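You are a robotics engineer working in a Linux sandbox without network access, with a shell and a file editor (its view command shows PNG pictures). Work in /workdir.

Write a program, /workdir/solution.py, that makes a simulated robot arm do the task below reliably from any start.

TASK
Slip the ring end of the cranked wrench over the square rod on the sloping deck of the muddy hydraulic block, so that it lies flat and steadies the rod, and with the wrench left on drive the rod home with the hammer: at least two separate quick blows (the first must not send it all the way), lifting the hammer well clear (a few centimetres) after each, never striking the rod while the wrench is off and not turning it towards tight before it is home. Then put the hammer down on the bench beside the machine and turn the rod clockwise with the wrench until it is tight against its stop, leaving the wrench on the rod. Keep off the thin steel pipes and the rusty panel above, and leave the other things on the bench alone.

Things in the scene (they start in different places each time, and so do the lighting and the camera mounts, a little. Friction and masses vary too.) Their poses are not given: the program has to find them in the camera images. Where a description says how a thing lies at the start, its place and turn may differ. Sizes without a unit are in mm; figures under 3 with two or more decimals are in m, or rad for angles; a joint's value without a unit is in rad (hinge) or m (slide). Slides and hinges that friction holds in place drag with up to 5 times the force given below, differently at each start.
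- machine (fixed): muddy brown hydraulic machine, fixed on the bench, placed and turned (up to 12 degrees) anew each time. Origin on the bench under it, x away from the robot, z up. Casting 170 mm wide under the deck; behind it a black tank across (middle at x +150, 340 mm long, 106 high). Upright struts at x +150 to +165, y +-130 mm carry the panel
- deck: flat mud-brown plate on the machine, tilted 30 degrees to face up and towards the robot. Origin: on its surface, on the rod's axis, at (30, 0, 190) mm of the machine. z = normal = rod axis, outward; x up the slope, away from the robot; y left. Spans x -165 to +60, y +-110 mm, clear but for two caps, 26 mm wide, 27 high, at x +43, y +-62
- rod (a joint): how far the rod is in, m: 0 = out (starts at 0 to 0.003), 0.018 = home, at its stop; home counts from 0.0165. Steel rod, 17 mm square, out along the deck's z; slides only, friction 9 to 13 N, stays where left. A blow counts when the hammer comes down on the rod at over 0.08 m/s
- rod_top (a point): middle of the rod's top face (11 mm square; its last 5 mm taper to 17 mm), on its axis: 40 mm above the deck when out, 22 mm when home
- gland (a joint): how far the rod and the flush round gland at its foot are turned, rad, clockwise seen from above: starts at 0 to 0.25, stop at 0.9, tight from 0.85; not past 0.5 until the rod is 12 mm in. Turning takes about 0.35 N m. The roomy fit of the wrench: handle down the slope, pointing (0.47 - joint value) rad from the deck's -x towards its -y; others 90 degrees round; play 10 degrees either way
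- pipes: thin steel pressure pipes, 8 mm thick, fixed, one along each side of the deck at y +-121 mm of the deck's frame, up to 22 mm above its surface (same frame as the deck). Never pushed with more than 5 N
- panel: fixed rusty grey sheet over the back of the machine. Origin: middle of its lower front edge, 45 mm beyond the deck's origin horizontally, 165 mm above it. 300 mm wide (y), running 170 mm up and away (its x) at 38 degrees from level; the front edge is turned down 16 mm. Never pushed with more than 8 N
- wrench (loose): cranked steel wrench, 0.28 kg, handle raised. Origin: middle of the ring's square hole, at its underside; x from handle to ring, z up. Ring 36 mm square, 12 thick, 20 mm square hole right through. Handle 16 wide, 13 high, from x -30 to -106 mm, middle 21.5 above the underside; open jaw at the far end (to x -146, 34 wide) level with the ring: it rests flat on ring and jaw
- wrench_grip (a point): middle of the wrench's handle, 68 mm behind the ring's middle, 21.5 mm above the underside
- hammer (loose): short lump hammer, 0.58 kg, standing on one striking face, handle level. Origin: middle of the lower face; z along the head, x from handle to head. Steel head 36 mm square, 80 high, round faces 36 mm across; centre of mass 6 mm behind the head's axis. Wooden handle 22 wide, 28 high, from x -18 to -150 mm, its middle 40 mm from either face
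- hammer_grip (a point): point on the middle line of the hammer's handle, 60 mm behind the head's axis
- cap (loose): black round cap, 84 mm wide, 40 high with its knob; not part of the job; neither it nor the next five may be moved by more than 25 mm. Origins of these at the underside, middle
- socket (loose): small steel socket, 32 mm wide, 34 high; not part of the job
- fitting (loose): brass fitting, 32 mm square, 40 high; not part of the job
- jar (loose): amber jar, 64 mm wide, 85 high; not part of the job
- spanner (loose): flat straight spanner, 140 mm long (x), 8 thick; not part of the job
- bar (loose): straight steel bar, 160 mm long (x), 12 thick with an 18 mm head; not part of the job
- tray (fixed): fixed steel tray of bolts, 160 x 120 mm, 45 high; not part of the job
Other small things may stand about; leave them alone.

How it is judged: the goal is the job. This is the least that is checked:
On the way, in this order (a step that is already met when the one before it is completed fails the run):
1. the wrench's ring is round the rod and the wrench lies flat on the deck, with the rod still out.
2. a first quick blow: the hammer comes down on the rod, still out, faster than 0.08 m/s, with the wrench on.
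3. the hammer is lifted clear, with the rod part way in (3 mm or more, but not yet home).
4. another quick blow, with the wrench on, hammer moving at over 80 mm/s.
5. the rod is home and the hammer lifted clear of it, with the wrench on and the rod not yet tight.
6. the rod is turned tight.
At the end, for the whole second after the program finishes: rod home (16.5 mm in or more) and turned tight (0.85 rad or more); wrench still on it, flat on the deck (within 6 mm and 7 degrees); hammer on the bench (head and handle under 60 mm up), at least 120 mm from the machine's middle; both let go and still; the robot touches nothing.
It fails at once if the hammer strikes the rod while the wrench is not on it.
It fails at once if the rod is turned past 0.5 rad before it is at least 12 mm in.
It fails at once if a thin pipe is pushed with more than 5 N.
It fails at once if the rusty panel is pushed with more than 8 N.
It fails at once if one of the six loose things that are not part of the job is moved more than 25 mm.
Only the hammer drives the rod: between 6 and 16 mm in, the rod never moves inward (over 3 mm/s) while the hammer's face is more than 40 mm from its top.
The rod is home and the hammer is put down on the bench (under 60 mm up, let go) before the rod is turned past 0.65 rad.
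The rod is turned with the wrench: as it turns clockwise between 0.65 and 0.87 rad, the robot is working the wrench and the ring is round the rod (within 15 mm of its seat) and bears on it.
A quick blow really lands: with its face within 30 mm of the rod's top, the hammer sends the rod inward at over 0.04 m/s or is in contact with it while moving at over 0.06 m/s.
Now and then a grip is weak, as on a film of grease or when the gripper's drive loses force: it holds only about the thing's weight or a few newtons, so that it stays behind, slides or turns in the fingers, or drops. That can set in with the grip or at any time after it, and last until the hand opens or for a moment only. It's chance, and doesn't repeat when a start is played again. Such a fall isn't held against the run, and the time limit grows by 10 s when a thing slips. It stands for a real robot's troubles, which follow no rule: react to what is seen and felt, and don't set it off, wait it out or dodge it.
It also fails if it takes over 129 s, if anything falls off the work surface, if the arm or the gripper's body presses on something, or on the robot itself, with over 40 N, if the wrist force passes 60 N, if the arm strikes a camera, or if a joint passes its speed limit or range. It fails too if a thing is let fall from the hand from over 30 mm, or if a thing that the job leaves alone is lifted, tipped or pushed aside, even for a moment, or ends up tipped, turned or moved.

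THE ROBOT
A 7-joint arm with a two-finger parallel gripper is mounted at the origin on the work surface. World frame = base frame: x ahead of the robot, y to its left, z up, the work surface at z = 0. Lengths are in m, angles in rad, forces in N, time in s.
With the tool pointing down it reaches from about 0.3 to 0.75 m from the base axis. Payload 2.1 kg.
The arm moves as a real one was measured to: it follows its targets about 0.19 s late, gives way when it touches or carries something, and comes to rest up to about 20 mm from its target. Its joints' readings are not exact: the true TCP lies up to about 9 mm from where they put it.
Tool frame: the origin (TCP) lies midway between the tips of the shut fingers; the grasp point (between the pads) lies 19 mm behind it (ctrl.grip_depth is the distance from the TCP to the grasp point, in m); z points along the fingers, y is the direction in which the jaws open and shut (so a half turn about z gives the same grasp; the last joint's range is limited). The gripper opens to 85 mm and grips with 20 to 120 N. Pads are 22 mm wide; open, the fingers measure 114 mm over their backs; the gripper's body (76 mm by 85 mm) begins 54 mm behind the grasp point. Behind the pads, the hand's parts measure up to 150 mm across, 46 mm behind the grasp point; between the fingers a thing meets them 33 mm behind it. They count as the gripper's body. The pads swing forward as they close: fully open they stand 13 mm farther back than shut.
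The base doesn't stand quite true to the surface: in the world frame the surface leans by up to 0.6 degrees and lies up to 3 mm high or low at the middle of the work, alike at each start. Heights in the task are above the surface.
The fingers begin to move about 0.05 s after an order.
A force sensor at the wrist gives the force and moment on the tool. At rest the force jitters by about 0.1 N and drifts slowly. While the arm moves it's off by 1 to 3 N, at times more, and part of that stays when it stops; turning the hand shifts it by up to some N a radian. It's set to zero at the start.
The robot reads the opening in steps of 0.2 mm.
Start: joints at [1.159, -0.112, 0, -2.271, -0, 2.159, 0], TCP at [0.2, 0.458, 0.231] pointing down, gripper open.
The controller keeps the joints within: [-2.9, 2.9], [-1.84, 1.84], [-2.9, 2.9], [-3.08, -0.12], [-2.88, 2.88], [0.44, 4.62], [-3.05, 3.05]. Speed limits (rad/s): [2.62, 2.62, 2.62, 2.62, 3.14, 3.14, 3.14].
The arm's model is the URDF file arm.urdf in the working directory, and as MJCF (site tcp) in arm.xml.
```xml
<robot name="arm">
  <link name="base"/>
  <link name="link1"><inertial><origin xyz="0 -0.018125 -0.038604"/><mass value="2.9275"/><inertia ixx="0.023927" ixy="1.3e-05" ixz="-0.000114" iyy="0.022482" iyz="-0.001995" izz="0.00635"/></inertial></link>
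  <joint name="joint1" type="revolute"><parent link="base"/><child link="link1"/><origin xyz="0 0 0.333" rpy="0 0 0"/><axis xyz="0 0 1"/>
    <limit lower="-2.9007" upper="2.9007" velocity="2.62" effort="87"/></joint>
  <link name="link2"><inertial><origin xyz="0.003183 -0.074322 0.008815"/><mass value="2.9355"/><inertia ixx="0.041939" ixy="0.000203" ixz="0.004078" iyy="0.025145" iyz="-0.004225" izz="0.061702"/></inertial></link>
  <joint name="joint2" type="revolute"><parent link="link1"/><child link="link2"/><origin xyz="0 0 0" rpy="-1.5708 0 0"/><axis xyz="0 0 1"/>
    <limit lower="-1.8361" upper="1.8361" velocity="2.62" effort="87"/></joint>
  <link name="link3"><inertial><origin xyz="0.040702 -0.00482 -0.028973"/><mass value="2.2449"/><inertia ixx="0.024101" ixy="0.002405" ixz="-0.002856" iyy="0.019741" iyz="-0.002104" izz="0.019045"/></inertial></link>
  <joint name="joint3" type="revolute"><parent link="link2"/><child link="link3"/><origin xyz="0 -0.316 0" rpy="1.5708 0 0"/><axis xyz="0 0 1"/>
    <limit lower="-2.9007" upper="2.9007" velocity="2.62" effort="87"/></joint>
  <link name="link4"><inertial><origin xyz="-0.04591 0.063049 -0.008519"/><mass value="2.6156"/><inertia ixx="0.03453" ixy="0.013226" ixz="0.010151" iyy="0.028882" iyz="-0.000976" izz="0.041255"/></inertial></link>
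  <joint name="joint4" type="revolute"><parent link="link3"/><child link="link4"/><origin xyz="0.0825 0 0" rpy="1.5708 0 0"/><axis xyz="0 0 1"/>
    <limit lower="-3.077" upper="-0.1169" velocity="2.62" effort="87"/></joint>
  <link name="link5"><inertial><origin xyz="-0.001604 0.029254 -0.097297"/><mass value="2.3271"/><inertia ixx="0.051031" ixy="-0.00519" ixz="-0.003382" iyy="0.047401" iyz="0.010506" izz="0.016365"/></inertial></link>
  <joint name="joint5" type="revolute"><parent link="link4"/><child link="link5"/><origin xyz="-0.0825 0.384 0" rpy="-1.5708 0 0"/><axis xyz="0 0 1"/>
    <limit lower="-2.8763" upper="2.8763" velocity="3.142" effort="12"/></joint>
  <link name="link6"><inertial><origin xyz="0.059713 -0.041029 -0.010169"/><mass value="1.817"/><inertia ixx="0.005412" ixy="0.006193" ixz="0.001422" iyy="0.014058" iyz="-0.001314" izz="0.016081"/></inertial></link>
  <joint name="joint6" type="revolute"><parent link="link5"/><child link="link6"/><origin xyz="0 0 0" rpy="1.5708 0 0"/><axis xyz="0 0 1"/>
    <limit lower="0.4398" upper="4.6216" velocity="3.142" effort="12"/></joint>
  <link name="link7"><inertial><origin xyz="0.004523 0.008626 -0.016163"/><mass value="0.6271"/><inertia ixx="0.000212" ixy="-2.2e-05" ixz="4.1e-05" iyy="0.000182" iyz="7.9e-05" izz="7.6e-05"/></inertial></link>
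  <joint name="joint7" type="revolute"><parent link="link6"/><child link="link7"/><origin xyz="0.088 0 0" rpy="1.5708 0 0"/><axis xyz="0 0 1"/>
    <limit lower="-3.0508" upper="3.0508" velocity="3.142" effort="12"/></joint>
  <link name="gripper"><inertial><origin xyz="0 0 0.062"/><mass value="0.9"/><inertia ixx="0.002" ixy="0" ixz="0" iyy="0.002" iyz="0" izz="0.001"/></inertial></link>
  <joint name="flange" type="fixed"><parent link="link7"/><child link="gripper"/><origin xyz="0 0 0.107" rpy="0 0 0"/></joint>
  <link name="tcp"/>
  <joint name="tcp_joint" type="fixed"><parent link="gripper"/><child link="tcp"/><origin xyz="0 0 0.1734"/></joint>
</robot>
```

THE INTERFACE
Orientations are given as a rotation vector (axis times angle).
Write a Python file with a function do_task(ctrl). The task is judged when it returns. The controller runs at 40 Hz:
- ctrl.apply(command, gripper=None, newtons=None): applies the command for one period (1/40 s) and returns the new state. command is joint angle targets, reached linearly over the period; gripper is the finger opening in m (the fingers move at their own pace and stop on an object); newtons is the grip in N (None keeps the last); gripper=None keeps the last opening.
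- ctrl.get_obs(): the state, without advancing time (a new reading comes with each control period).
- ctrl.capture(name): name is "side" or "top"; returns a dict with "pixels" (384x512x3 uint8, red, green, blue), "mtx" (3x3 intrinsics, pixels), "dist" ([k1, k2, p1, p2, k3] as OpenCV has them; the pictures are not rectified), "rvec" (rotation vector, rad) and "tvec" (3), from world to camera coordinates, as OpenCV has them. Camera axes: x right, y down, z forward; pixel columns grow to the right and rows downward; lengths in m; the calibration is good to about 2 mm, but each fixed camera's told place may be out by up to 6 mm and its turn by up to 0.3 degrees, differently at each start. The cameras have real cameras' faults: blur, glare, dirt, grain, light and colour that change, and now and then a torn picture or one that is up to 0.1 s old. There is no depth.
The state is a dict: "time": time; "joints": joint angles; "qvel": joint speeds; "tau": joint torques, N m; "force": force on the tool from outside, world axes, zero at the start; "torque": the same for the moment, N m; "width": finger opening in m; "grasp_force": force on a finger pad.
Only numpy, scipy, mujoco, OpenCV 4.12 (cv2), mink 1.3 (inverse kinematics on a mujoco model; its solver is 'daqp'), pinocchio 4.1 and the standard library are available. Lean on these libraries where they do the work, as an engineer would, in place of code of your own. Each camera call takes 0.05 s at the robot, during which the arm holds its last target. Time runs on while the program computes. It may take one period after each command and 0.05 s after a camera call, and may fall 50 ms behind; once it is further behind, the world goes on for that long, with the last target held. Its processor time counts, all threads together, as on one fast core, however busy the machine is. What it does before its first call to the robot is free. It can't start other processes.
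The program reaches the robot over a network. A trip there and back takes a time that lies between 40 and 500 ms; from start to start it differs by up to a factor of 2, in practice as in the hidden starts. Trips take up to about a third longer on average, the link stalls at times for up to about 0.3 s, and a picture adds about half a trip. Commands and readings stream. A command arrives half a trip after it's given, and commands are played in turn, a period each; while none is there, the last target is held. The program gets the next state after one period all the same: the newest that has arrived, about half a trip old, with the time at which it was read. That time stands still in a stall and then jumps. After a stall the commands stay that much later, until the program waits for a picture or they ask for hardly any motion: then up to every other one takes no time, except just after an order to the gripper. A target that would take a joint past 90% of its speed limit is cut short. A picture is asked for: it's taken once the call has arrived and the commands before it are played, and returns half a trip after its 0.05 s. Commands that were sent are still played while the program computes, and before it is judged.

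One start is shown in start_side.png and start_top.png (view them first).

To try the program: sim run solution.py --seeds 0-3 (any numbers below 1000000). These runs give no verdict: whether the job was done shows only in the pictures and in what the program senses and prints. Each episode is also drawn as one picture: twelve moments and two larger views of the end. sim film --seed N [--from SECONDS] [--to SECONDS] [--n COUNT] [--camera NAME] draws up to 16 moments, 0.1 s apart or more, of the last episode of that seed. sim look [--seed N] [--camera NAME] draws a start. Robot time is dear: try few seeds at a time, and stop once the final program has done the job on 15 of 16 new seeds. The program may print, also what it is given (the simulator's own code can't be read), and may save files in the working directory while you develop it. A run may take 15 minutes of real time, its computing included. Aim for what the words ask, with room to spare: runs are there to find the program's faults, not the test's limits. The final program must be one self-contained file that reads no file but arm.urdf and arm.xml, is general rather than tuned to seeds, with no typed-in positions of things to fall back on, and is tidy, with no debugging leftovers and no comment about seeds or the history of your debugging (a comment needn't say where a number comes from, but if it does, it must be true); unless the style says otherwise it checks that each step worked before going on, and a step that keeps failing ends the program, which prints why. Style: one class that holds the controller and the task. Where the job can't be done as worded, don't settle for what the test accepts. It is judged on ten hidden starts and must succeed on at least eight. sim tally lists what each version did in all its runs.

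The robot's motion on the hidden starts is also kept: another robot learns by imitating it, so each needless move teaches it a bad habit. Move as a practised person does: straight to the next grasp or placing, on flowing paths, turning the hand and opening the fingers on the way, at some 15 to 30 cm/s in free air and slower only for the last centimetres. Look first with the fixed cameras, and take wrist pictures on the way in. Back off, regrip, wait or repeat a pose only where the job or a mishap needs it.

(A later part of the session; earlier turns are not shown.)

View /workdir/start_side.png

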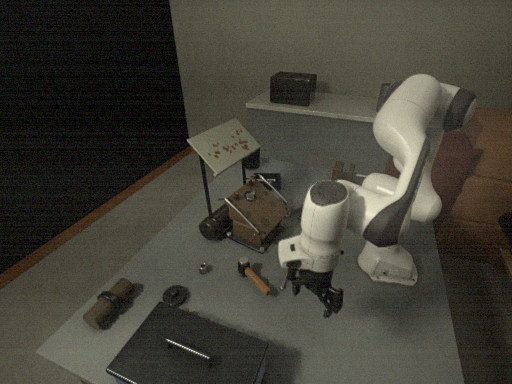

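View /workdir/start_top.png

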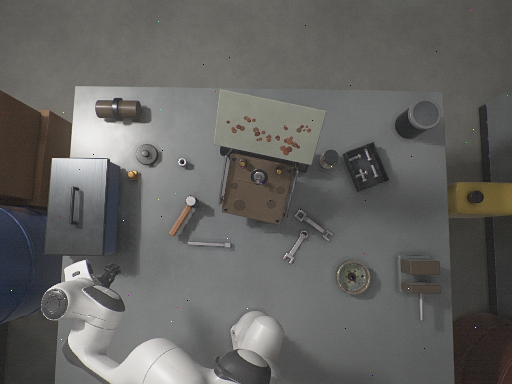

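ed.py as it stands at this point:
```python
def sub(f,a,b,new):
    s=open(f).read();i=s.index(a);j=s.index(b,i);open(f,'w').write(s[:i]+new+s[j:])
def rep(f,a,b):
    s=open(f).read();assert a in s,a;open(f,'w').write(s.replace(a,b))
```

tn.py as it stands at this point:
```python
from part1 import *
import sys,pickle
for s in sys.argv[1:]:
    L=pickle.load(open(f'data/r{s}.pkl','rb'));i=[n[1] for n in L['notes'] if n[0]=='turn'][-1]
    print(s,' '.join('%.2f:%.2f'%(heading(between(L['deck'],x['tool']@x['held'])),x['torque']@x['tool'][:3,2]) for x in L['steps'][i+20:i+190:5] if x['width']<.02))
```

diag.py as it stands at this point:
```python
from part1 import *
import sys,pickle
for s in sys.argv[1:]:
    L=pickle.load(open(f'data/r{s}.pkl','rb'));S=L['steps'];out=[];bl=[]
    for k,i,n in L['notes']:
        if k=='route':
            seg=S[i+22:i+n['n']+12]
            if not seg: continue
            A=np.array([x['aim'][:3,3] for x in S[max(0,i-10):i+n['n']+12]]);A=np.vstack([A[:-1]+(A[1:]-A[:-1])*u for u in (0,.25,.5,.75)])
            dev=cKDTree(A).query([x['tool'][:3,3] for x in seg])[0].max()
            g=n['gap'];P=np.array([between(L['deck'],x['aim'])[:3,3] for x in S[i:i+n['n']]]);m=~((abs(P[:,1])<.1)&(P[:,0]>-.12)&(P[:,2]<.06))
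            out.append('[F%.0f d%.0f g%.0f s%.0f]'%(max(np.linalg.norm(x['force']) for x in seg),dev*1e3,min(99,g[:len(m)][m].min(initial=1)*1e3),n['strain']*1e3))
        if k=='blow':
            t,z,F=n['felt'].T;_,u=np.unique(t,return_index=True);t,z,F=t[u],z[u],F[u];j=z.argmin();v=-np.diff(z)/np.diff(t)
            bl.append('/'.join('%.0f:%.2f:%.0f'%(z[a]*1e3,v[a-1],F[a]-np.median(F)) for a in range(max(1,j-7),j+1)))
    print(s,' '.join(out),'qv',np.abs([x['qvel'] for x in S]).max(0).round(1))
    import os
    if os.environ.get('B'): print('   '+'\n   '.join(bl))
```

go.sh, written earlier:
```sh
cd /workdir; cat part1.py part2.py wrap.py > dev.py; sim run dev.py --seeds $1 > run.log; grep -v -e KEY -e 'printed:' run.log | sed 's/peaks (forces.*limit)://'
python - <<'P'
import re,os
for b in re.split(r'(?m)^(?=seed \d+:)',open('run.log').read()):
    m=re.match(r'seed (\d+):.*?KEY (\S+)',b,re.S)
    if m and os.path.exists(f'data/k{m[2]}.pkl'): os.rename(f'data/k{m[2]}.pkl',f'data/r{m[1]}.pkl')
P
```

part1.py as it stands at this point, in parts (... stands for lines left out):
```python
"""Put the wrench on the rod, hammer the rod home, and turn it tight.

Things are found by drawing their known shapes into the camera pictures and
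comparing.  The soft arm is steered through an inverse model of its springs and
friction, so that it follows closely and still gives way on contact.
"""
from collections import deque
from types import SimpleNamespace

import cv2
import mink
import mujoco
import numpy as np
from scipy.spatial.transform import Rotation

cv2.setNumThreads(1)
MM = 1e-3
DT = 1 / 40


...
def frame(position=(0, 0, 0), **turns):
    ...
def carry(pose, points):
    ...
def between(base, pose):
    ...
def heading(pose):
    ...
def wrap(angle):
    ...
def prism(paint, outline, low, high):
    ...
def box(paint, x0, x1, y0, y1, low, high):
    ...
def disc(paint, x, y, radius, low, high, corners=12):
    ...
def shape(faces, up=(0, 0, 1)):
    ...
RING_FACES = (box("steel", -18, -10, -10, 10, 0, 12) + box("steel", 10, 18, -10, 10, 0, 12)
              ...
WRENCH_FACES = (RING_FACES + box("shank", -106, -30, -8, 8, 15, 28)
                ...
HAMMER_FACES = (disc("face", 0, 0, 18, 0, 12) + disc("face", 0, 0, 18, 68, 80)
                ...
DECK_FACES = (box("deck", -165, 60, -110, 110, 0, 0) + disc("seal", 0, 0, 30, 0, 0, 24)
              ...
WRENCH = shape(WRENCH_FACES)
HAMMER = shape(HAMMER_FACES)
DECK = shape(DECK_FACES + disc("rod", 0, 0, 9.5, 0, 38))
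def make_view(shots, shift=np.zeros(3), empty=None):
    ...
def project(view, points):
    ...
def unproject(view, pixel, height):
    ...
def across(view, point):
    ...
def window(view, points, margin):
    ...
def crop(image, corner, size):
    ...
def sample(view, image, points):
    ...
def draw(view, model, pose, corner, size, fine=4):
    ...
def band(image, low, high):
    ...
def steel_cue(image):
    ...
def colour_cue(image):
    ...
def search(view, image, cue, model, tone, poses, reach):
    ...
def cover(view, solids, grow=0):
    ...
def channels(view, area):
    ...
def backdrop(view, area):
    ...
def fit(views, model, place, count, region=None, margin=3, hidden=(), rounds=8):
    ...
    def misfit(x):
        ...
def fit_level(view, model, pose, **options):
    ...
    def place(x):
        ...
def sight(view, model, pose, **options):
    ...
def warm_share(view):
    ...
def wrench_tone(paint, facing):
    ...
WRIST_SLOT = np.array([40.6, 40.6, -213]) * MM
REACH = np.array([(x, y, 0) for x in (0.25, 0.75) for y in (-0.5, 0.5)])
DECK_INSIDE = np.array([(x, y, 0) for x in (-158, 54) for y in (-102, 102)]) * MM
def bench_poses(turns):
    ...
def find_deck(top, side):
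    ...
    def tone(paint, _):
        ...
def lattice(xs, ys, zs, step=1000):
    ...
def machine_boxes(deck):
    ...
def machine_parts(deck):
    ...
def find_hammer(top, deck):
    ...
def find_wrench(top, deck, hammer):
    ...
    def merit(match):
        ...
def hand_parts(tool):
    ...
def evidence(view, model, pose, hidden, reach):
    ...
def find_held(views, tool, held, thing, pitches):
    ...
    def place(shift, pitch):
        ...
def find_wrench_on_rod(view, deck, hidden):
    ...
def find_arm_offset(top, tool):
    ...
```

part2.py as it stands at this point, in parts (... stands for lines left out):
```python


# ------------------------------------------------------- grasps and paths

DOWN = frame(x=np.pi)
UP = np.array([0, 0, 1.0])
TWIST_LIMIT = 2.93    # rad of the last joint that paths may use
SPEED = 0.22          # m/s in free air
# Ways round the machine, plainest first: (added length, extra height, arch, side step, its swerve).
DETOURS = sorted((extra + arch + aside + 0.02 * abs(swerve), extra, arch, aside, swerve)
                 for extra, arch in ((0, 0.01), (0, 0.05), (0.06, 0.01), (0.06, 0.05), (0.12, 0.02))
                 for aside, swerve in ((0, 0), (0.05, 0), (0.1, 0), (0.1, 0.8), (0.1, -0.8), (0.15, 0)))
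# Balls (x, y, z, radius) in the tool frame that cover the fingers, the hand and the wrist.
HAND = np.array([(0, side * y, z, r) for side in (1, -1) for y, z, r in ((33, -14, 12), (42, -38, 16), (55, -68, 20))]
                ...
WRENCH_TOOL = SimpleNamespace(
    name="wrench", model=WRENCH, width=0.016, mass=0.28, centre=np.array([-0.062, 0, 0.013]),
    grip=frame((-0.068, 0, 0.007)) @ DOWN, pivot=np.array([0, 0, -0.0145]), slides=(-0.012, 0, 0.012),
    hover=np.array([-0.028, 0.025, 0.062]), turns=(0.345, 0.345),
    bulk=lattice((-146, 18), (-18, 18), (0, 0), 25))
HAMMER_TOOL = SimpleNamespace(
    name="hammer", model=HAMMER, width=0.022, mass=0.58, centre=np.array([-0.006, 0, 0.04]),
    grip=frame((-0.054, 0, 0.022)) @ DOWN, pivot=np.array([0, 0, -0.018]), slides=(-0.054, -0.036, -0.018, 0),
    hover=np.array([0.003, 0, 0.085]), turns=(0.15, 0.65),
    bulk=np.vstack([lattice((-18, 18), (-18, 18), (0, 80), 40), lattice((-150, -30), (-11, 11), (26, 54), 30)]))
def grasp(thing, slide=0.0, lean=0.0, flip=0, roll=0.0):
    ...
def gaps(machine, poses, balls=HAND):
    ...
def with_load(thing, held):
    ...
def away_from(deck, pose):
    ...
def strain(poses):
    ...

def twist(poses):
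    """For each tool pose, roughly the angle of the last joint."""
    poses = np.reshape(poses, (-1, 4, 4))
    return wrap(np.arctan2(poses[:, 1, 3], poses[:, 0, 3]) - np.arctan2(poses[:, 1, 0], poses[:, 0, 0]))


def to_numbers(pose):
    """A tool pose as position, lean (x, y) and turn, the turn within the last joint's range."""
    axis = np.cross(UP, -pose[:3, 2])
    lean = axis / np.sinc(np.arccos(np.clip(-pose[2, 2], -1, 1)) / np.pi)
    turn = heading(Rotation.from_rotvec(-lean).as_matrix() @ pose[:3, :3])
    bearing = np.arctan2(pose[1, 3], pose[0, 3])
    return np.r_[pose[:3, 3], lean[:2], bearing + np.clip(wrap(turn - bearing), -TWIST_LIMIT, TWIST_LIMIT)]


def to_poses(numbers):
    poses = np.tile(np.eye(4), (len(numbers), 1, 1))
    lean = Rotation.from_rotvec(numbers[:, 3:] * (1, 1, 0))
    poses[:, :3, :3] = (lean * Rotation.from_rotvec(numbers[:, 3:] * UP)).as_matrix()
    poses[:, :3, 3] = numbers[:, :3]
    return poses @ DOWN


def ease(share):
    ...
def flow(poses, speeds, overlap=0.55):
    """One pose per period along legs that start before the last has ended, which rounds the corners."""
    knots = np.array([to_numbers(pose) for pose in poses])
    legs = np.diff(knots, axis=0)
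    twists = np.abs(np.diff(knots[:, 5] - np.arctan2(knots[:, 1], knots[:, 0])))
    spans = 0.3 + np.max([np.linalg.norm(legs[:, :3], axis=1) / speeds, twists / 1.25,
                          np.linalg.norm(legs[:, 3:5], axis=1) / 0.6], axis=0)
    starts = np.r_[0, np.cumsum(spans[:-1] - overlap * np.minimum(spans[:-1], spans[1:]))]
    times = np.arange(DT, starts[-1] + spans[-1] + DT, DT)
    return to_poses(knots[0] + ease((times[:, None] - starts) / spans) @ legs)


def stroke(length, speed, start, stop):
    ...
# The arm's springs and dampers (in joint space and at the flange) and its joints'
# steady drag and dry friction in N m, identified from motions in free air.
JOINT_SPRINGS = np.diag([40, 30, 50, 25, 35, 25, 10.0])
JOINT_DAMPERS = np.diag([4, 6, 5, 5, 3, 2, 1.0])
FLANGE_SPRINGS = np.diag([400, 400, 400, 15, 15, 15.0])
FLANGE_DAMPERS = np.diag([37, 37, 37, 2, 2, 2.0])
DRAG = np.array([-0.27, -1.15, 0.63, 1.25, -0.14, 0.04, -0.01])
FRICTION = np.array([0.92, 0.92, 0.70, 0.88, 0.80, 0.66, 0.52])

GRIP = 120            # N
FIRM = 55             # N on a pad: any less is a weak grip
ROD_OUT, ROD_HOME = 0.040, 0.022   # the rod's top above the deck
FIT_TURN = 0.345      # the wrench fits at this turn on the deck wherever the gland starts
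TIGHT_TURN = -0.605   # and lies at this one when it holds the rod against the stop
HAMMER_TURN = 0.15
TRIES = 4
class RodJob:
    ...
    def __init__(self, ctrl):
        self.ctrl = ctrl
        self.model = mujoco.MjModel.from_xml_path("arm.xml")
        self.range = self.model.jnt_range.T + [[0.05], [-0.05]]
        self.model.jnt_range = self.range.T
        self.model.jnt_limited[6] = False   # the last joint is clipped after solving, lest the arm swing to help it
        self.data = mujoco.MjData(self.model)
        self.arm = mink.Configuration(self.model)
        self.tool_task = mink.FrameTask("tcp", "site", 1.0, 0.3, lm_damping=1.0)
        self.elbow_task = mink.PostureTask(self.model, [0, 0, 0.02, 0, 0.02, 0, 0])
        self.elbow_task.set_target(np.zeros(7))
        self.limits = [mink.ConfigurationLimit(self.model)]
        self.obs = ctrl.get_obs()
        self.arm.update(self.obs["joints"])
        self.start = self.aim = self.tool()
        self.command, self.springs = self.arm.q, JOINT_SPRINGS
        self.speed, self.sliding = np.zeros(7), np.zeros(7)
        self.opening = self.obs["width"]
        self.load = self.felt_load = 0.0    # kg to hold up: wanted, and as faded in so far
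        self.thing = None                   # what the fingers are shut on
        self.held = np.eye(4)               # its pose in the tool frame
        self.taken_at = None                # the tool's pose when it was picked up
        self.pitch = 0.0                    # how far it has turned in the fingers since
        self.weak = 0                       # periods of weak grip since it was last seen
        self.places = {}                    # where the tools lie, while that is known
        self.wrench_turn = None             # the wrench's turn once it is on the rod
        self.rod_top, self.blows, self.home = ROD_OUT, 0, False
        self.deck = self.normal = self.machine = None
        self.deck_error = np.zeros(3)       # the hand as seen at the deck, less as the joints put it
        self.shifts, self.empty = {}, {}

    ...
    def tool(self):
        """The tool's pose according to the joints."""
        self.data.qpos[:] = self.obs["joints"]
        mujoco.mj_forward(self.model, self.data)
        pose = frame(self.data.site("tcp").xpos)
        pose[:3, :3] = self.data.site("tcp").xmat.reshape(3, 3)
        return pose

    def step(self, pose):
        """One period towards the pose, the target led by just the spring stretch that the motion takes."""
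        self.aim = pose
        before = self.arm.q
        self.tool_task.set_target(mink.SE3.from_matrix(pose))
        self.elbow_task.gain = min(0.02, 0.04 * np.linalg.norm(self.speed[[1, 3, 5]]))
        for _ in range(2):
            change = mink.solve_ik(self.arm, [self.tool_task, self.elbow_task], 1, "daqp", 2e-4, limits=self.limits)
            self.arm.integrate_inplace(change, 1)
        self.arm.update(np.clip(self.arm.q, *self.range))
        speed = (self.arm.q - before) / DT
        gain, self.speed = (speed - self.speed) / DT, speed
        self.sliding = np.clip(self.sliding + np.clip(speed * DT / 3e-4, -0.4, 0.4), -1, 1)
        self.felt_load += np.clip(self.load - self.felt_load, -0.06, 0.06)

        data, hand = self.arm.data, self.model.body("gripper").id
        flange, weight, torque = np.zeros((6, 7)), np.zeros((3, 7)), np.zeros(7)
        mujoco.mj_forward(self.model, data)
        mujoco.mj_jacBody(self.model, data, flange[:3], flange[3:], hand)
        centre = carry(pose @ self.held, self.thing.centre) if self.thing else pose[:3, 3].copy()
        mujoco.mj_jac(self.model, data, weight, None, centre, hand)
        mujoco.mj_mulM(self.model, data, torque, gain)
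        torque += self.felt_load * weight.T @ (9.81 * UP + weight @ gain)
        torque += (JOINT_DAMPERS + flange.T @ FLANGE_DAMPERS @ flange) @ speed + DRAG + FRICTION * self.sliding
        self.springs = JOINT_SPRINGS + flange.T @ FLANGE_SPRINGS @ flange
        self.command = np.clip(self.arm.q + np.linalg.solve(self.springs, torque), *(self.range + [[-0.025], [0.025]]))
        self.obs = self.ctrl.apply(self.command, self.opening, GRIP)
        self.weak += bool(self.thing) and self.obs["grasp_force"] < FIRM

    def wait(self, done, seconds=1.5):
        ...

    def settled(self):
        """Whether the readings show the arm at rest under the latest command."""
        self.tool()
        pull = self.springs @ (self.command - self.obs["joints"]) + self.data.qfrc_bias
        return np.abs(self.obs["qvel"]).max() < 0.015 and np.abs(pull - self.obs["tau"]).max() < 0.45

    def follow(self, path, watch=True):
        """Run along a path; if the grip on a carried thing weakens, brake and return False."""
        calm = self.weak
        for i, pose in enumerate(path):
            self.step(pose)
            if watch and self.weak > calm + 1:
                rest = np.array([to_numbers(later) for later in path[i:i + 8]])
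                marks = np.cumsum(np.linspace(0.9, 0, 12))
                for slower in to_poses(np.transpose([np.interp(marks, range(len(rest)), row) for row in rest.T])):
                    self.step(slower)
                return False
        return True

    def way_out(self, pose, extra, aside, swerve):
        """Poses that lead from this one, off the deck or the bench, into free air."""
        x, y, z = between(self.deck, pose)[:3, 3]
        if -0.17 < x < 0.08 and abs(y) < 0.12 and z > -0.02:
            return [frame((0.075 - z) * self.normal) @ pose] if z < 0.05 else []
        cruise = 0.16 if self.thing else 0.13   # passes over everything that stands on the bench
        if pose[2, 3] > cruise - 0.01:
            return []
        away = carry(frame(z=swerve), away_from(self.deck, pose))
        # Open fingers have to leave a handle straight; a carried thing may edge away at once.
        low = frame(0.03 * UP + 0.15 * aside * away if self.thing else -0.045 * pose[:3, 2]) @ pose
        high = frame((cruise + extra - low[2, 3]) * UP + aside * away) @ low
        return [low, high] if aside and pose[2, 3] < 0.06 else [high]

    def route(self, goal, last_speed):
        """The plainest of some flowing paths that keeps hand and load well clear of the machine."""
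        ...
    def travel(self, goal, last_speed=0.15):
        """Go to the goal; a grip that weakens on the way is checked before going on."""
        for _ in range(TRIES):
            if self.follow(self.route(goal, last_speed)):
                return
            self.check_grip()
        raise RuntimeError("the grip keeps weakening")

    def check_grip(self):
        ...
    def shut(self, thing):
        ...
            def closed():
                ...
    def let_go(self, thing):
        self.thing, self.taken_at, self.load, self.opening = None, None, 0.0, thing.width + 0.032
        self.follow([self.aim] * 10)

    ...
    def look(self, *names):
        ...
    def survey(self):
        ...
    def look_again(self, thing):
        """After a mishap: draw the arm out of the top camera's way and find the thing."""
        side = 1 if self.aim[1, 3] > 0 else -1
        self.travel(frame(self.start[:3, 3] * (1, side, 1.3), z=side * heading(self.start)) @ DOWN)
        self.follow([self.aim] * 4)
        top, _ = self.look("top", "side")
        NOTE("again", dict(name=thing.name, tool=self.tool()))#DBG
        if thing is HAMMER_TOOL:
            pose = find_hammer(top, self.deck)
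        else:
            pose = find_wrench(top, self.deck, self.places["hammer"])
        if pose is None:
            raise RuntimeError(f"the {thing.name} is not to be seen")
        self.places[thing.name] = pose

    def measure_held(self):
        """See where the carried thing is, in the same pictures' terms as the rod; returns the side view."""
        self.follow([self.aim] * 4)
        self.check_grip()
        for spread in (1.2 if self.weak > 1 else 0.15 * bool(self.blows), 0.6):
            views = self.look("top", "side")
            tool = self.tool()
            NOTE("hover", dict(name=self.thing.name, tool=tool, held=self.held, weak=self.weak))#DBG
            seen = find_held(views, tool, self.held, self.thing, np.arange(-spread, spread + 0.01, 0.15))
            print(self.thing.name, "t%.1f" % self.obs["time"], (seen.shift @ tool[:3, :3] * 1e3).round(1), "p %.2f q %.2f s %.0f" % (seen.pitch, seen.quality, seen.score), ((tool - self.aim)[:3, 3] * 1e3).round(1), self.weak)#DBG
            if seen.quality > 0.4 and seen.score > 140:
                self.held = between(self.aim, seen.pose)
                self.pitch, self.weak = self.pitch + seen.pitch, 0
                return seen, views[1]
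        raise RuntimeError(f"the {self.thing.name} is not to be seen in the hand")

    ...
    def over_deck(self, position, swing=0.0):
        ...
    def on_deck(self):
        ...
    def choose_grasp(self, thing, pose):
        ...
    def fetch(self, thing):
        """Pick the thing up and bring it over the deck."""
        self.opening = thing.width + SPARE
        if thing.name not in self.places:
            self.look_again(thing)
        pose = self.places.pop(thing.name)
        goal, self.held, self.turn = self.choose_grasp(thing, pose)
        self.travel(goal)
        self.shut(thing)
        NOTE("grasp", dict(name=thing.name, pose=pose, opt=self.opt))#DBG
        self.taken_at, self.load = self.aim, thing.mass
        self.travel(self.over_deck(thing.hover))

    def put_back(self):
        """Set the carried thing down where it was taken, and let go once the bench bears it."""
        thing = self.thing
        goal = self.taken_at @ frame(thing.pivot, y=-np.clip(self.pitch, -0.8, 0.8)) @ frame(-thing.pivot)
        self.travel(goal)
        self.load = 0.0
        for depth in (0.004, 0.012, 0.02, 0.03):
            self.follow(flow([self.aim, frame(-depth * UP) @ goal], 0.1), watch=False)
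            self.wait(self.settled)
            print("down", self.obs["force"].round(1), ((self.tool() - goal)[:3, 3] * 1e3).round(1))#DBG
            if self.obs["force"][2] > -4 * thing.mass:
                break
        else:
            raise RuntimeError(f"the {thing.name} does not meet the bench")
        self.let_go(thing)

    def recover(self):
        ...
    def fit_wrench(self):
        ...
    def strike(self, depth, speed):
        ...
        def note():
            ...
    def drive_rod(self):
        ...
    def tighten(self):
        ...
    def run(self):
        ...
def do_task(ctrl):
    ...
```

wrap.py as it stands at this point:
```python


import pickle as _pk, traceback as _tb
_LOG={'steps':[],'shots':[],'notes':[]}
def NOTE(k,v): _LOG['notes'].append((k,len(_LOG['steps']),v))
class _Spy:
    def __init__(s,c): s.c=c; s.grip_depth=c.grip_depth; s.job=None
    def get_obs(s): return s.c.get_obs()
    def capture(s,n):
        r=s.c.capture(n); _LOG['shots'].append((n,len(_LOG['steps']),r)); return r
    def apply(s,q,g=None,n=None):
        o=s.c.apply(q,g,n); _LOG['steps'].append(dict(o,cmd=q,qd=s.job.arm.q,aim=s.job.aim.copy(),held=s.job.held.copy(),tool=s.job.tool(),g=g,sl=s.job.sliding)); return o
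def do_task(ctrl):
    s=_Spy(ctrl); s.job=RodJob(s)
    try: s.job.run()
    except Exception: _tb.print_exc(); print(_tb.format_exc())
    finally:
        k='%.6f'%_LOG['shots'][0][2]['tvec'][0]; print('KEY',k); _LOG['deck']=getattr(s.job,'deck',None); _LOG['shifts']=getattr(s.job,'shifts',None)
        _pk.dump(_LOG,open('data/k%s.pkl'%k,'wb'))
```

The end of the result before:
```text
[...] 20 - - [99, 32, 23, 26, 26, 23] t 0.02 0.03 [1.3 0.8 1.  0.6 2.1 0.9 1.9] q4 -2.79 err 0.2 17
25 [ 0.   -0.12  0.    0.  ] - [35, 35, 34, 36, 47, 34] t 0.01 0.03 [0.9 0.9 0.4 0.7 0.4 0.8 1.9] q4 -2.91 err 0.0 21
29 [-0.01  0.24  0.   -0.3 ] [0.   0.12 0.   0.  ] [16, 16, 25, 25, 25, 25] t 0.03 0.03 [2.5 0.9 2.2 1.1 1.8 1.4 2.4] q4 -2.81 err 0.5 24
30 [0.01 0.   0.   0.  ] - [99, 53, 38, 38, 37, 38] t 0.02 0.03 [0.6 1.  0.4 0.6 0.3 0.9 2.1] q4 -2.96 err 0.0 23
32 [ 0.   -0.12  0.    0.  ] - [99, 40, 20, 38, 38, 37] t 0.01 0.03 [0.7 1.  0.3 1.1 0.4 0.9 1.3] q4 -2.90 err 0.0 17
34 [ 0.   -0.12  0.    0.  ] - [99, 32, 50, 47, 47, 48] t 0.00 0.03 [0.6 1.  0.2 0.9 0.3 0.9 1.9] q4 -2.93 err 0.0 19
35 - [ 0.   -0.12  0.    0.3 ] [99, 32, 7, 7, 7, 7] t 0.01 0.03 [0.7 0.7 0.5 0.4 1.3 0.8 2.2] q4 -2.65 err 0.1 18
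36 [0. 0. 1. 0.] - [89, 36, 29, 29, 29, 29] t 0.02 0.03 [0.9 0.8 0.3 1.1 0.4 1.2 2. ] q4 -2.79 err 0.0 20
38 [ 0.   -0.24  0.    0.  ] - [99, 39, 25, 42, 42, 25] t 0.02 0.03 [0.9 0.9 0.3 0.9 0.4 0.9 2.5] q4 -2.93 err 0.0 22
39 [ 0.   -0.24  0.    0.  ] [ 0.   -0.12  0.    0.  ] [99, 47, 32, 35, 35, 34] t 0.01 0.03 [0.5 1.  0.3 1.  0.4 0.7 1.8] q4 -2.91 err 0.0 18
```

```bash
cd /workdir; python - <<'E'
from ed import *
rep('part1.py',"from scipy.spatial.transform","from scipy.interpolate import CubicSpline\nfrom scipy.spatial.transform")
f='part2.py'
sub(f,'GRIP = 120','TRIES = 4','''# True joint angles less their readings, fitted to pictures of the hand at work.
JOINT_BIAS = np.array([1.3, 3.8, 5.1, 0.9, 16.3, -3.5, -16.9]) * 1e-3

GRIP = 120                          # N
FIRM = 55                           # N on a pad: any less is a weak grip
SPARE = 0.032                       # the fingers open this much wider than a handle
ROD_OUT, ROD_HOME = 0.040, 0.022    # the rod's top above the deck
''')
rep(f,"0.66, 0.52])\n\n# True","0.66, 0.52])\n# True")
rep(f,'self.arm.update(self.obs["joints"])','self.arm.update(self.obs["joints"] + JOINT_BIAS)')
rep(f,'self.data.qpos[:] = self.obs["joints"]','self.data.qpos[:] = self.obs["joints"] + JOINT_BIAS')
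rep(f,'self.command, self.springs = self.arm.q,','self.command, self.springs = self.obs["joints"],')
rep(f,'self.command = np.clip(self.arm.q + np.linalg.solve(self.springs, torque), *','target = self.arm.q - JOINT_BIAS + np.linalg.solve(self.springs, torque)\n        self.command = np.clip(target, *')
sub(f,'    def follow(','    def way_out','''    def follow(self, path, watch=True):
        """Run along a path, easing off where a joint would go too fast.

        If the grip on a carried thing weakens, brake and return False.
        """
        numbers = np.array([to_numbers(pose) for pose in (self.aim, *path)])
        numbers[:, 5] = np.unwrap(numbers[:, 5])
        curve = CubicSpline(np.arange(len(numbers)), numbers)
        calm, along, pace = self.weak, 0.0, 1.0
        while along < len(path):
            if watch and self.weak > calm + 1:
                pace -= 0.08
                if pace <= 0:
                    return False
            else:
                pace = min(1, pace * np.clip(np.max(np.abs(self.speed) / JOINT_SPEEDS + 1e-6) ** -0.5, 0.8, 1.04))
            along += pace
            self.step(to_poses(curve([min(along, len(path))]))[0])
        return True

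    def pause(self, seconds):
        self.wait(lambda: False, seconds)

''')
sub(f,'def to_numbers','def to_poses','''def to_numbers(pose):
    """A tool pose as position, lean (x, y) and turn, the turn within half a turn of the arm's bearing."""
    axis = np.array([pose[1, 2], -pose[0, 2], 0])
    lean = axis / np.sinc(np.arccos(np.clip(-pose[2, 2], -1, 1)) / np.pi)
    turn = heading(cv2.Rodrigues(-lean)[0] @ pose[:3, :3])
    bearing = np.arctan2(pose[1, 3], pose[0, 3])
    return np.r_[pose[:3, 3], lean[:2], bearing + wrap(turn - bearing)]


''')
rep(f,'''    legs = np.diff(knots, axis=0)
    twists = np.abs(np.diff(knots[:, 5] - np.arctan2(knots[:, 1], knots[:, 0])))
''','''    bearings = np.arctan2(knots[:, 1], knots[:, 0])
    knots[1:, 5] = np.clip(knots[:, 5], bearings - TWIST_LIMIT, bearings + TWIST_LIMIT)[1:]
    legs = np.diff(knots, axis=0)
    twists = np.abs(np.diff(knots[:, 5] - bearings))
''')
rep(f,"SPEED = 0.22 ","JOINT_SPEEDS = np.array([1.7, 1.7, 1.7, 1.7, 2.2, 2.2, 2.3])\nSPEED = 0.22 ")
rep(f,"self.follow([self.aim] * 10)","self.pause(0.25)");rep(f,"self.follow([self.aim] * 4)","self.pause(0.1)");rep(f,"thing.width + 0.032","thing.width + SPARE")
rep(f,"        self.wrench_turn = None ","        self.turn = 0.0                     # the turn on the deck at which the held thing is used\n        self.vacated = {}                   # where each tool was last picked up\n        self.tight = False\n        self.drag = 0.0\n        self.wrench_turn = None ")
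rep(f,"        pose = self.places.pop(thing.name)","        pose = self.vacated[thing.name] = self.places.pop(thing.name)")
rep(f,"find_wrench(top, self.deck, self.places[\"hammer\"])","find_wrench(top, self.deck, {**self.vacated, **self.places}[\"hammer\"])")
s=open(f).read()
s=s[:s.index('    def put_back')]+'''    def resting_place(self):
        """The tool pose that lays the carried thing where a tool lay before, for those places are free."""
        thing = self.thing
        options = [(self.taken_at, self.vacated[thing.name])]
        if thing is HAMMER_TOOL:
            spots = [self.vacated["wrench"] @ end for end in (frame((0.002, 0, 0)), frame((-0.13, 0, 0), z=np.pi))]
            options += [(spot @ self.grip, spot) for spot in spots]

        def cost(option):
            tool, spot = option
            room = gaps(self.machine, [frame(z * UP) @ tool for z in np.arange(0, 0.2, 0.03)], with_load(thing, self.held))
            return (20 * max(0.035 - room.min(), 0) + 0.15 * abs(twist(tool)[0]) + 20 * strain(tool)[0]
                    + 0.1 * abs(twist(tool) - twist(self.aim))[0] + np.linalg.norm((spot - self.aim)[:2, 3])
                    + 2 * abs(tool[2, 1]) + (abs(twist(tool)[0]) > TWIST_LIMIT + 0.01))

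        tool, spot = min(options, key=cost) if self.weak < 2 else options[0]
        return tool @ frame(thing.pivot, y=-np.clip(self.pitch, -0.7, 0.7)) @ frame(-thing.pivot), spot

    def put_down(self):
        """Set the carried thing on the bench, and let go once the bench bears it."""
        thing = self.thing
        goal, spot = self.resting_place()
        self.follow(self.route(goal, 0.14), watch=False)
        self.load = 0.0
        for depth in (0.002, 0.01, 0.02):
            self.follow(flow([self.aim, frame(-depth * UP) @ goal], 0.1), watch=False)
            self.wait(self.settled)
            print("down", self.obs["force"].round(1), ((self.tool() - goal)[:3, 3] * 1e3).round(1))#DBG
            if self.obs["force"][2] > -4 * thing.mass:
                break
        else:
            raise RuntimeError(f"the {thing.name} does not meet the bench")
        if self.weak < 2 and abs(self.pitch) < 0.5:
            self.places[thing.name] = spot
        self.let_go(thing)

    def recover(self):
        """After a setback: get the hand empty and open without dropping anything."""
        if self.taken_at is not None and self.obs["width"] > self.thing.width - 0.008:
            self.put_down()
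        elif self.opening == 0:
            self.let_go(self.thing or HAMMER_TOOL)

    def relax(self):
        """Stop pressing, so that the hand stays put when it opens."""
        self.load = 0.0
        self.follow(flow([self.aim, self.tool()], 0.1), watch=False)

    # ---- the steps

    def fit_wrench(self):
        """Sight the ring beside the rod, then lower it over the rod onto the deck."""
        self.fetch(WRENCH_TOOL)
        seen, _ = self.measure_held()
        along = seen.pose[:3, 0]
        self.deck_error = np.clip(seen.shift - along * (along @ seen.shift), -0.005, 0.005)
        INJECT(self, "ring")#DBG
        above, engaged, seated = (self.over_deck((-0.001, 0, z)) for z in (0.052, 0.029, -0.005))
        if gaps(self.machine, seated, HAND[6:])[0] < 0.015 or strain([above, seated]).max() > 0.03:
            raise RuntimeError("the wrench has turned too far in the fingers")
        hanging = self.obs["force"] @ self.normal

        def threaded():
            return self.on_deck()[2, 3] < 0.0325 and self.obs["force"] @ self.normal < hanging + 4

        if not self.follow(flow([self.aim, above, engaged], (0.08, 0.04), 0.35)):
            raise RuntimeError("the wrench shifted in the fingers")
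        if not (self.wait(threaded, 1.0) or self.feel_for_rod(threaded)):
            raise RuntimeError("the ring does not go over the rod")
        self.follow(flow([self.aim, frame(-0.034 * self.normal) @ self.aim], 0.06), watch=False)
        self.wait(self.settled)
        print("seat", (self.on_deck()[:3, 3] * 1e3).round(1), (self.obs["force"] @ self.deck[:3, :3]).round(1))#DBG
        if self.on_deck()[2, 3] > 0.012:
            raise RuntimeError("the ring sticks on the rod")
        self.relax()
        self.let_go(WRENCH_TOOL)
        self.wrench_turn = self.turn

    def feel_for_rod(self, threaded):
        """Slide the ring over the rod's tip in a widening spiral, rocking it a little, until it drops."""
        for share in np.linspace(0, 1, 280):
            radius, angle = 0.012 * np.sqrt(share), 8 * np.pi * np.sqrt(share)
            self.step(self.over_deck((radius * np.cos(angle), radius * np.sin(angle), 0.03), 0.08 * np.sin(40 * share)))
            if threaded():
                print("felt at", share, (self.on_deck()[:3, 3] * 1e3).round(1))#DBG
                self.follow(flow([self.aim, self.over_deck((*self.on_deck()[:2, 3], 0.029))], 0.05), watch=False)
                return True
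        return False

    def strike(self, depth, speed):
        """One blow that would end depth below the rod's top, and the lift after it.

        Returns the face's lowest height and the peak force near it, or None if the readings missed that moment.
        """
        start = to_numbers(self.aim)
        travel = to_numbers(self.over_deck((*HAMMER_TOOL.hover[:2], self.rod_top - depth))) - start
        down = to_poses(start + np.outer(stroke(np.linalg.norm(travel[:3]), speed, 0.2, 0.1), travel))
        lifted = self.over_deck((*HAMMER_TOOL.hover[:2], self.rod_top + 0.042))
        felt = []

        def rebounded():
            felt.append((self.obs["time"], self.on_deck()[2, 3], self.obs["force"] @ self.normal))
            lowest = min(height for _, height, _ in felt)
            return lowest < self.rod_top + 0.015 and felt[-1][1] > lowest + 0.008

        for pose in [*down, *[down[-1]] * 2, *flow([down[-1], lifted], 0.15)]:
            self.step(pose)
            rebounded()
        self.wait(rebounded, 1.0)
        times, heights, forces = np.transpose(felt)
        NOTE("blow", dict(felt=np.array(felt), depth=depth))#DBG
        bottom = heights < heights.min() + 0.0035
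        peak = forces[bottom].max() - np.median(forces)
        gap = np.diff(times)[bottom[1:] | bottom[:-1]].max()
        print("blow t%.1f to %.1f: %.1f %.0f N gap %.2f" % (self.obs["time"], (self.rod_top - depth) * 1e3, heights.min() * 1e3, peak, gap))#DBG
        return heights.min(), peak, gap < 0.08

    def aim_hammer(self):
        """Sight the hammer over the rod, and make sure that the wrench is on."""
        seen, side = self.measure_held()
        self.wrench_turn = find_wrench_on_rod(side, self.deck, hand_parts(self.aim) + [carry(seen.pose, HAMMER.points)])
        if self.wrench_turn is None:
            raise RuntimeError("the wrench is not on the rod")
        above, lowest = self.over_deck(HAMMER_TOOL.hover), self.over_deck((0, 0, ROD_HOME))
        if abs(self.pitch) > 0.4 or gaps(self.machine, [above, lowest]).min() < 0.015 or strain(lowest)[0] > 0.035:
            raise RuntimeError("the hammer has turned too far in the fingers")
        if np.linalg.norm((above - self.aim)[:3]) > 0.008:
            self.follow(flow([self.aim, above], 0.1), watch=False)

    def drive_rod(self):
        """Two measured blows, then longer ones until the rod is felt to meet its stop."""
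        self.fetch(HAMMER_TOOL)
        for count in range(10):
            if count in (0, 5) or self.weak > 1:
                self.aim_hammer()
            self.check_grip()
            depth, speed = ((0.010, 0.155), (0.010, 0.145), (0.014, 0.135), (0.012, 0.125))[min(self.blows, 3)]
            lowest, peak, complete = self.strike(depth, speed)
            self.blows += 1
            if self.weak > 1:
                continue
            if self.blows == 1:
                self.drag = peak
            jarred = peak > max(1.7 * self.drag, 18)
            stayed = complete and self.blows > 3 and peak > 12 and lowest > self.rod_top - 0.0007
            self.rod_top = max(min(lowest, self.rod_top - (0 if complete else 0.4 * depth)), ROD_HOME - 0.006)
            if self.blows > 2 and lowest < ROD_HOME + 0.009 and (jarred or stayed):
                self.home = True
                self.put_down()
                return
        raise RuntimeError("the rod does not go home")

    def turn_to_stop(self, rod, grip):
        """Swing the held wrench clockwise until the torque rises; False if the grip weakens first.

        The ring gives a little on the rod, so the stop comes later the stiffer the rod is to turn.
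        """
        turn, rate = heading(between(rod, self.aim @ self.held)), 0.0
        felt = []

        def torque(after, before, unknown):
            return np.median([value for reached, value in felt if after > reached > before] or [unknown])

        def feel():
            tool = self.tool()
            felt.append((heading(between(rod, tool @ self.held)), -self.obs["torque"] @ tool[:3, 2]))

        for beyond in (0.025, 0.045, 0.065, 0.085):
            while (left := turn + 0.66 + 0.2 * torque(-0.2, -0.65, 0.4) + beyond) > 0:
                if self.obs["grasp_force"] < FIRM:
                    return False
                rate = min(rate + 2.4 * DT, 0.7, np.sqrt(2 * 0.8 * left))
                turn -= min(rate * DT, left + 1e-6)
                self.step(rod @ frame(z=turn, y=JAW_DIP * min(turn, 0)) @ grip)
                feel()
            self.wait(lambda: feel() or self.settled())
            reached = felt[-1][0]
            rise = torque(reached + 0.01, -2, 0) - torque(reached + 0.2, reached + 0.04 + beyond, 0)
            print("turn t%.1f %.3f aim %.3f run %.2f rise %.2f" % (self.obs["time"], reached, turn, torque(-0.2, -0.65, 0.4), rise), (self.obs["force"] @ self.deck[:3, :3]).round(1))#DBG
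            if rise > 0.06:
                self.tight = True
                return True
        raise RuntimeError("the rod's stop is not to be felt")

    def tighten(self):
        """Take the wrench by its handle again, turn the rod to its stop, and leave the wrench on it."""
        rod = frame(-self.deck_error) @ self.deck
        ends = np.array([rod @ frame(z=turn) for turn in (self.wrench_turn, -0.3, -0.8)])
        grip = min((grasp(WRENCH_TOOL, -0.008, lean) for lean in (0, -0.12, -0.24, -0.36)),
                   key=lambda option: strain(ends @ option).max())
        self.opening = WRENCH_TOOL.width + SPARE + 0.006
        self.travel(ends[0] @ grip, 0.12)
        self.held = np.linalg.inv(grip)
        for _ in range(TRIES):
            self.shut(WRENCH_TOOL)
            NOTE("turn", 0)#DBG
            tight = self.turn_to_stop(rod, grip)
            self.wait(self.settled)
            self.relax()
            self.let_go(WRENCH_TOOL)
            if tight:
                break
            print("the grip on the wrench weakened: gripping again")
            self.wait(lambda: self.obs["width"] > WRENCH_TOOL.width + 0.02)
        self.follow(flow([self.aim, frame(0.08 * self.normal) @ self.aim], 0.15))
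        self.wrench_turn = find_wrench_on_rod(*self.look("side"), self.deck, hand_parts(self.aim))
        if self.wrench_turn is None:
            raise RuntimeError("the wrench is not to be seen on the rod")
        if not self.tight:
            raise RuntimeError("the grip on the wrench keeps weakening")

    def next_step(self):
        if not self.places and not self.vacated:
            return self.survey
        if self.tight:
            return None
        if self.wrench_turn is None:
            return self.fit_wrench
        return self.tighten if self.home else self.drive_rod

    def run(self):
        setbacks = Counter()
        while step := self.next_step():
            try:
                self.recover()
                step()
            except RuntimeError as trouble:
                print(f"{step.__name__}, at {self.obs['time']:.1f} s: {trouble}")
                setbacks[step] += 1
                if setbacks[step] == TRIES:
                    print(f"giving up: {step.__name__} keeps failing")
                    return
        print("done")


def do_task(ctrl):
    RodJob(ctrl).run()
'''
open(f,'w').write(s)
rep(f,"TRIES = 4","JAW_DIP = 0.02\nTRIES = 4")
rep(f,"self.taken_at, self.load = self.aim, thing.mass","self.taken_at, self.grip, self.load = self.aim, np.linalg.inv(self.held), thing.mass")
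rep(f,"            self.check_grip()\n        raise RuntimeError(\"the grip keeps","            self.wait(self.settled, 0.8)\n            self.check_grip()\n        raise RuntimeError(\"the grip keeps")
rep('part1.py',"import deque","import Counter, deque")
rep('wrap.py',"class _Spy","def INJECT(job,k): pass\nclass _Spy")
E
bash go.sh 2,6,16,19,29,35,36,0; python tn.py 2 6 16;  python diag.py 2 6 16 19 29 35 36 0
```

```text
seed 2: ran (42.06 s, 1.01 s of it while the program computed)
   {'wrist_N': 14.7, 'joint_speed': 0.72}
    deck [0.59 0.08] offset [7.6 3.  0. ]
    grasp [0. 0. 0. 0.] 0.043 0.0 -2.37
    wrench t10.5 [-0.1 -0.6  1.6] p 0.00 q 0.81 s 363 [ 0.2 -0.1  0.6] 0
    seat [ 2.5  0.9 -0.3] [-3.  -1.9  8.3]
    grasp [-0.054  0.12   0.     0.   ] 0.02 0.002 0.08
    hammer t22.3 [-1.3 -0.6 -2. ] p 0.00 q 0.71 s 495 [-0.9 -0.5 -0.9] 0
    onrod 0.77 0.25
    blow t23.7 to 30.0: 34.9 8 N gap 0.07
    blow t24.9 to 24.9: 31.1 11 N gap 0.07
    blow t26.3 to 17.1: 25.7 10 N gap 0.04
    blow t27.7 to 13.7: 21.4 11 N gap 0.05
    blow t29.1 to 9.4: 19.4 19 N gap 0.03
    down [-1.2  0.6  1.2] [ 2.2 -0.4 -2.4]
    turn t38.6 -0.850 aim -0.901 run 1.08 rise 0.07 [-1.7 -2.4  3.9]
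    onrod 0.78 -0.20
    done
seed 6: ran (37.92 s, 1.01 s of it while the program computed)
   {'wrist_N': 39.04, 'joint_speed': 0.62}
    deck [ 0.51 -0.07] offset [-2.2 -1.5  0. ]
    grasp [ 0.   -0.24  0.    0.  ] 0.223 0.0 -0.53
    wrench t9.7 [-2.7 -1.7  1.2] p 0.00 q 0.62 s 200 [-1.1  0.2  0.1] 0
    seat [ 0.5 -0.4 -0.5] [-3.6  0.4  5.3]
    grasp [0. 0. 1. 0.] 0.132 0.0 -2.81
    hammer t20.7 [-3.6  2.2 -1.1] p 0.00 q 0.55 s 237 [-2.3  0.9 -2.4] 0
    onrod 0.75 0.25
    blow t22.4 to 30.0: 30.8 8 N gap 0.03
    blow t23.7 to 20.8: 22.6 9 N gap 0.12
    blow t25.1 to 8.6: 19.3 54 N gap 0.12
    down [-0.8  0.1  1.6] [ 1.9 -2.   0. ]
    turn t34.4 -0.761 aim -0.788 run 0.52 rise 0.20 [-0.1 -2.9  3.2]
    onrod 0.75 -0.20
    done
seed 16: ran (39.52 s, 1.05 s of it while the program computed)
   {'wrist_N': 27.54, 'joint_speed': 0.81}
    deck [ 0.64 -0.09] offset [ 1.8 -3.1 -0. ]
    grasp [-0.012  0.24   1.    -0.3  ] 0.011 0.0 -2.44
    wrench t11.6 [2.9 2.8 6.1] p 0.00 q 0.74 s 277 [-0.3 -0.8 -0.8] 0
    seat [ 1.3 -3.   2.1] [-1.7  0.6  2.1]
    grasp [0. 0. 0. 0.] 0.117 0.0 -1.47
    hammer t22.1 [-2.4 -1.5 -4.6] p 0.00 q 0.79 s 354 [-0.8  0.2 -1.4] 0
    onrod 0.70 0.30
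    blow t23.9 to 30.0: 33.0 10 N gap 0.04
    blow t25.2 to 23.0: 26.0 9 N gap 0.08
    blow t26.6 to 12.0: 22.7 44 N gap 0.10
    down [-1.2  0.4  0.8] [ 2.1  0.8 -0.3]
    turn t36.0 -0.767 aim -0.794 run 0.55 rise 0.07 [-1.5  0.3  3. ]
    onrod 0.77 -0.20
    done
seed 19: ran (35.65 s, 1.06 s of it while the program computed)
   {'wrist_N': 26.92, 'joint_speed': 0.46}
    deck [ 0.52 -0.07] offset [3.7 1.4 0. ]
    grasp [ 0.   -0.24  0.    0.  ] 0.177 0.0 -2.32
    wrench t8.2 [ 0.8 -4.7 -0.3] p 0.00 q 0.57 s 310 [-0.5  0.   0.7] 0
    seat [ 2.5 -0.1 -0.1] [-5.1  0.3  9.6]
    grasp [0.  0.  0.  0.3] 0.027 0.0 -2.47
    hammer t17.7 [ 0.6 -4.5  4.2] p 0.00 q 0.65 s 360 [-1.3  0.2  0.1] 0
    onrod 0.79 0.15
    blow t19.0 to 30.0: 31.8 9 N gap 0.04
    blow t20.3 to 21.8: 23.7 8 N gap 0.07
    blow t21.7 to 9.7: 19.4 48 N gap 0.04
    down [-1.1 -0.7  2.6] [2.7 1.9 2.5]
    turn t31.2 -0.837 aim -0.877 run 0.96 rise -0.04 [-0.9 -3.   3.9]
    turn t31.7 -0.857 aim -0.897 run 0.96 rise -0.06 [-0.9 -3.1  3.9]
    turn t32.2 -0.871 aim -0.917 run 0.96 rise 0.18 [-1.2 -3.8  4.1]
    onrod 0.73 -0.20
    done
seed 29: ran (45.01 s, 1.03 s of it while the program computed)
   {'wrist_N': 40.48, 'joint_speed': 0.77}
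    deck [ 0.66 -0.01] offset [-2.8  0.4  0. ]
    grasp [-0.012  0.24   0.    -0.3  ] 0.016 0.0 -0.08
    wrench t12.2 [-2.5 -9.   4.1] p 0.00 q 0.82 s 398 [-0.7  0.5 -0.6] 0
    seat [ 3.3 -0.1  6.2] [-8.2 -0.4 24.7]
    grasp [0.   0.12 0.   0.  ] 0.025 0.0 -0.33
    hammer t25.5 [ 0.9 -4.6 -5.6] p 0.00 q 0.74 s 452 [-1.   0.1 -2.8] 0
    onrod 0.79 0.20
    blow t27.3 to 30.0: 32.3 9 N gap 0.12
    blow t28.5 to 22.3: 24.9 10 N gap 0.07
    blow t30.0 to 10.9: 21.5 35 N gap 0.07
    down [-1.8 -0.8  1. ] [ 1.3  1.  -1.2]
    turn t40.7 -0.843 aim -0.888 run 1.01 rise -0.01 [-0.8 -3.6  2.8]
    turn t41.4 -0.860 aim -0.908 run 1.01 rise 0.08 [-1.3 -3.4  3. ]
    onrod 0.74 -0.20
    done
seed 35: ran (39.08 s, 0.96 s of it while the program computed)
   {'wrist_N': 19.63, 'joint_speed': 0.68}
    deck [ 0.67 -0.03] offset [-5.4  4.2  0. ]
    grasp [0. 0. 0. 0.] 0.182 0.0 -0.55
    wrench t10.0 [3.2 0.1 1.1] p 0.00 q 0.91 s 372 [-0.9  0.6  0. ] 0
    seat [2.4 1.2 1.2] [-3.8  2.2  9.3]
    grasp [ 0.   -0.12  0.    0.3 ] 0.008 0.0 -1.94
    hammer t20.3 [ 3.6 -1.6  5.1] p 0.00 q 0.78 s 395 [-0.1  0.6 -1.8] 0
    onrod 0.74 0.20
    blow t22.1 to 30.0: 32.3 10 N gap 0.03
    blow t23.4 to 22.3: 24.4 10 N gap 0.11
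    blow t24.8 to 10.4: 18.9 31 N gap 0.03
    down [-1.1 -1.1  4.5] [3.4 2.4 4.9]
    turn t34.8 -0.854 aim -0.897 run 1.06 rise 0.03 [-2.4 -2.2  2.8]
    turn t35.5 -0.869 aim -0.917 run 1.06 rise 0.20 [-2.6 -2.5  3. ]
    onrod 0.79 -0.20
    done
seed 36: ran (37.85 s, 1.0 s of it while the program computed)
   {'wrist_N': 26.73, 'joint_speed': 0.63}
    deck [ 0.67 -0.01] offset [-1.7 -2.1 -0. ]
    grasp [0. 0. 1. 0.] 0.134 0.0 -2.88
    wrench t11.2 [-0.2  1.6  1.2] p 0.00 q 0.82 s 384 [-0.8 -0.  -1.3] 0
    seat [ 0.4 -0.1 -2.1] [-4.   0.5  3.8]
    grasp [0. 0. 0. 0.] 0.03 0.0 -1.82
    hammer t20.7 [ 0.5 -1.9 -4.5] p 0.00 q 0.81 s 391 [ 0.1 -0.  -3.9] 0
    onrod 0.76 0.30
    blow t22.4 to 30.0: 31.2 8 N gap 0.16
    blow t23.8 to 21.2: 23.3 8 N gap 0.04
    blow t25.2 to 9.3: 19.4 45 N gap 0.06
    down [-1.9  1.2  0.8] [ 1.7 -1.  -0.9]
    turn t34.4 -0.798 aim -0.836 run 0.75 rise 0.12 [-0.9 -1.2  1.9]
    onrod 0.76 -0.20
    done
seed 0: ran (41.51 s, 1.09 s of it while the program computed)
   {'wrist_N': 23.24, 'joint_speed': 0.7}
    deck [0.64 0.08] offset [2.7 3.  0. ]
    grasp [0. 0. 0. 0.] 0.216 0.0 -0.35
    wrench t11.8 [-6.7 -1.4  0.4] p 0.00 q 0.81 s 420 [-0.1  0.1  1. ] 0
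    seat [ 3.   0.1 -0.2] [-1.9 -2.6  8.2]
    grasp [0.   0.12 0.   0.  ] 0.028 0.0 -1.26
    hammer t22.8 [-0.7 -1.7 -5.4] p 0.00 q 0.69 s 416 [-0.3 -0.2 -0. ] 0
    onrod 0.75 0.30
    blow t24.3 to 30.0: 34.6 9 N gap 0.25
    blow t25.7 to 24.6: 29.9 12 N gap 0.12
    blow t27.2 to 15.9: 24.8 32 N gap 0.04
    down [-0.7 -0.8  1.8] [ 1.8 -1.5  0.1]
    turn t37.7 -0.764 aim -0.801 run 0.58 rise 0.23 [ 0.4 -2.4  3. ]
    onrod 0.79 -0.20
    done
8 run
2 0.22:0.03 0.14:0.04 0.05:-0.37 -0.02:-0.82 -0.09:-0.94 -0.17:-0.96 -0.25:-0.99 -0.32:-1.04 -0.42:-1.10 -0.50:-1.08 -0.50:-1.08 -0.65:-1.04 -0.70:-1.02 -0.73:-1.08 -0.77:-1.05 -0.81:-1.03 -0.84:-1.13 -0.85:-1.12 -0.85:-1.08 -0.85:-1.07 -0.85:-1.08 -0.85:-0.98 -0.83:-0.55 -0.82:-0.51
6 0.25:-0.05 0.18:-0.08 0.13:-0.08 0.03:-0.20 -0.07:-0.44 -0.13:-0.45 -0.24:-0.49 -0.30:-0.50 -0.35:-0.53 -0.50:-0.54 -0.57:-0.53 -0.64:-0.51 -0.66:-0.51 -0.72:-0.52 -0.75:-0.69 -0.76:-0.72 -0.76:-0.70 -0.76:-0.71 -0.76:-0.70 -0.76:-0.70 -0.76:-0.53 -0.74:-0.32 -0.74:-0.06
16 0.29:-0.13 0.25:-0.08 0.17:-0.48 0.09:-0.46 0.02:-0.47 -0.07:-0.47 -0.17:-0.48 -0.25:-0.53 -0.34:-0.55 -0.35:-0.57 -0.50:-0.57 -0.57:-0.53 -0.63:-0.55 -0.67:-0.53 -0.71:-0.51 -0.75:-0.56 -0.77:-0.62 -0.77:-0.60 -0.77:-0.58 -0.77:-0.59 -0.77:-0.58 -0.77:-0.46 -0.75:-0.33 -0.75:-0.29
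Traceback (most recent call last):
  File "/workdir/diag.py", line 10, in <module>
    dev=cKDTree(A).query([x['tool'][:3,3] for x in seg])[0].max()
        ^^^^^^^
NameError: name 'cKDTree' is not defined
```

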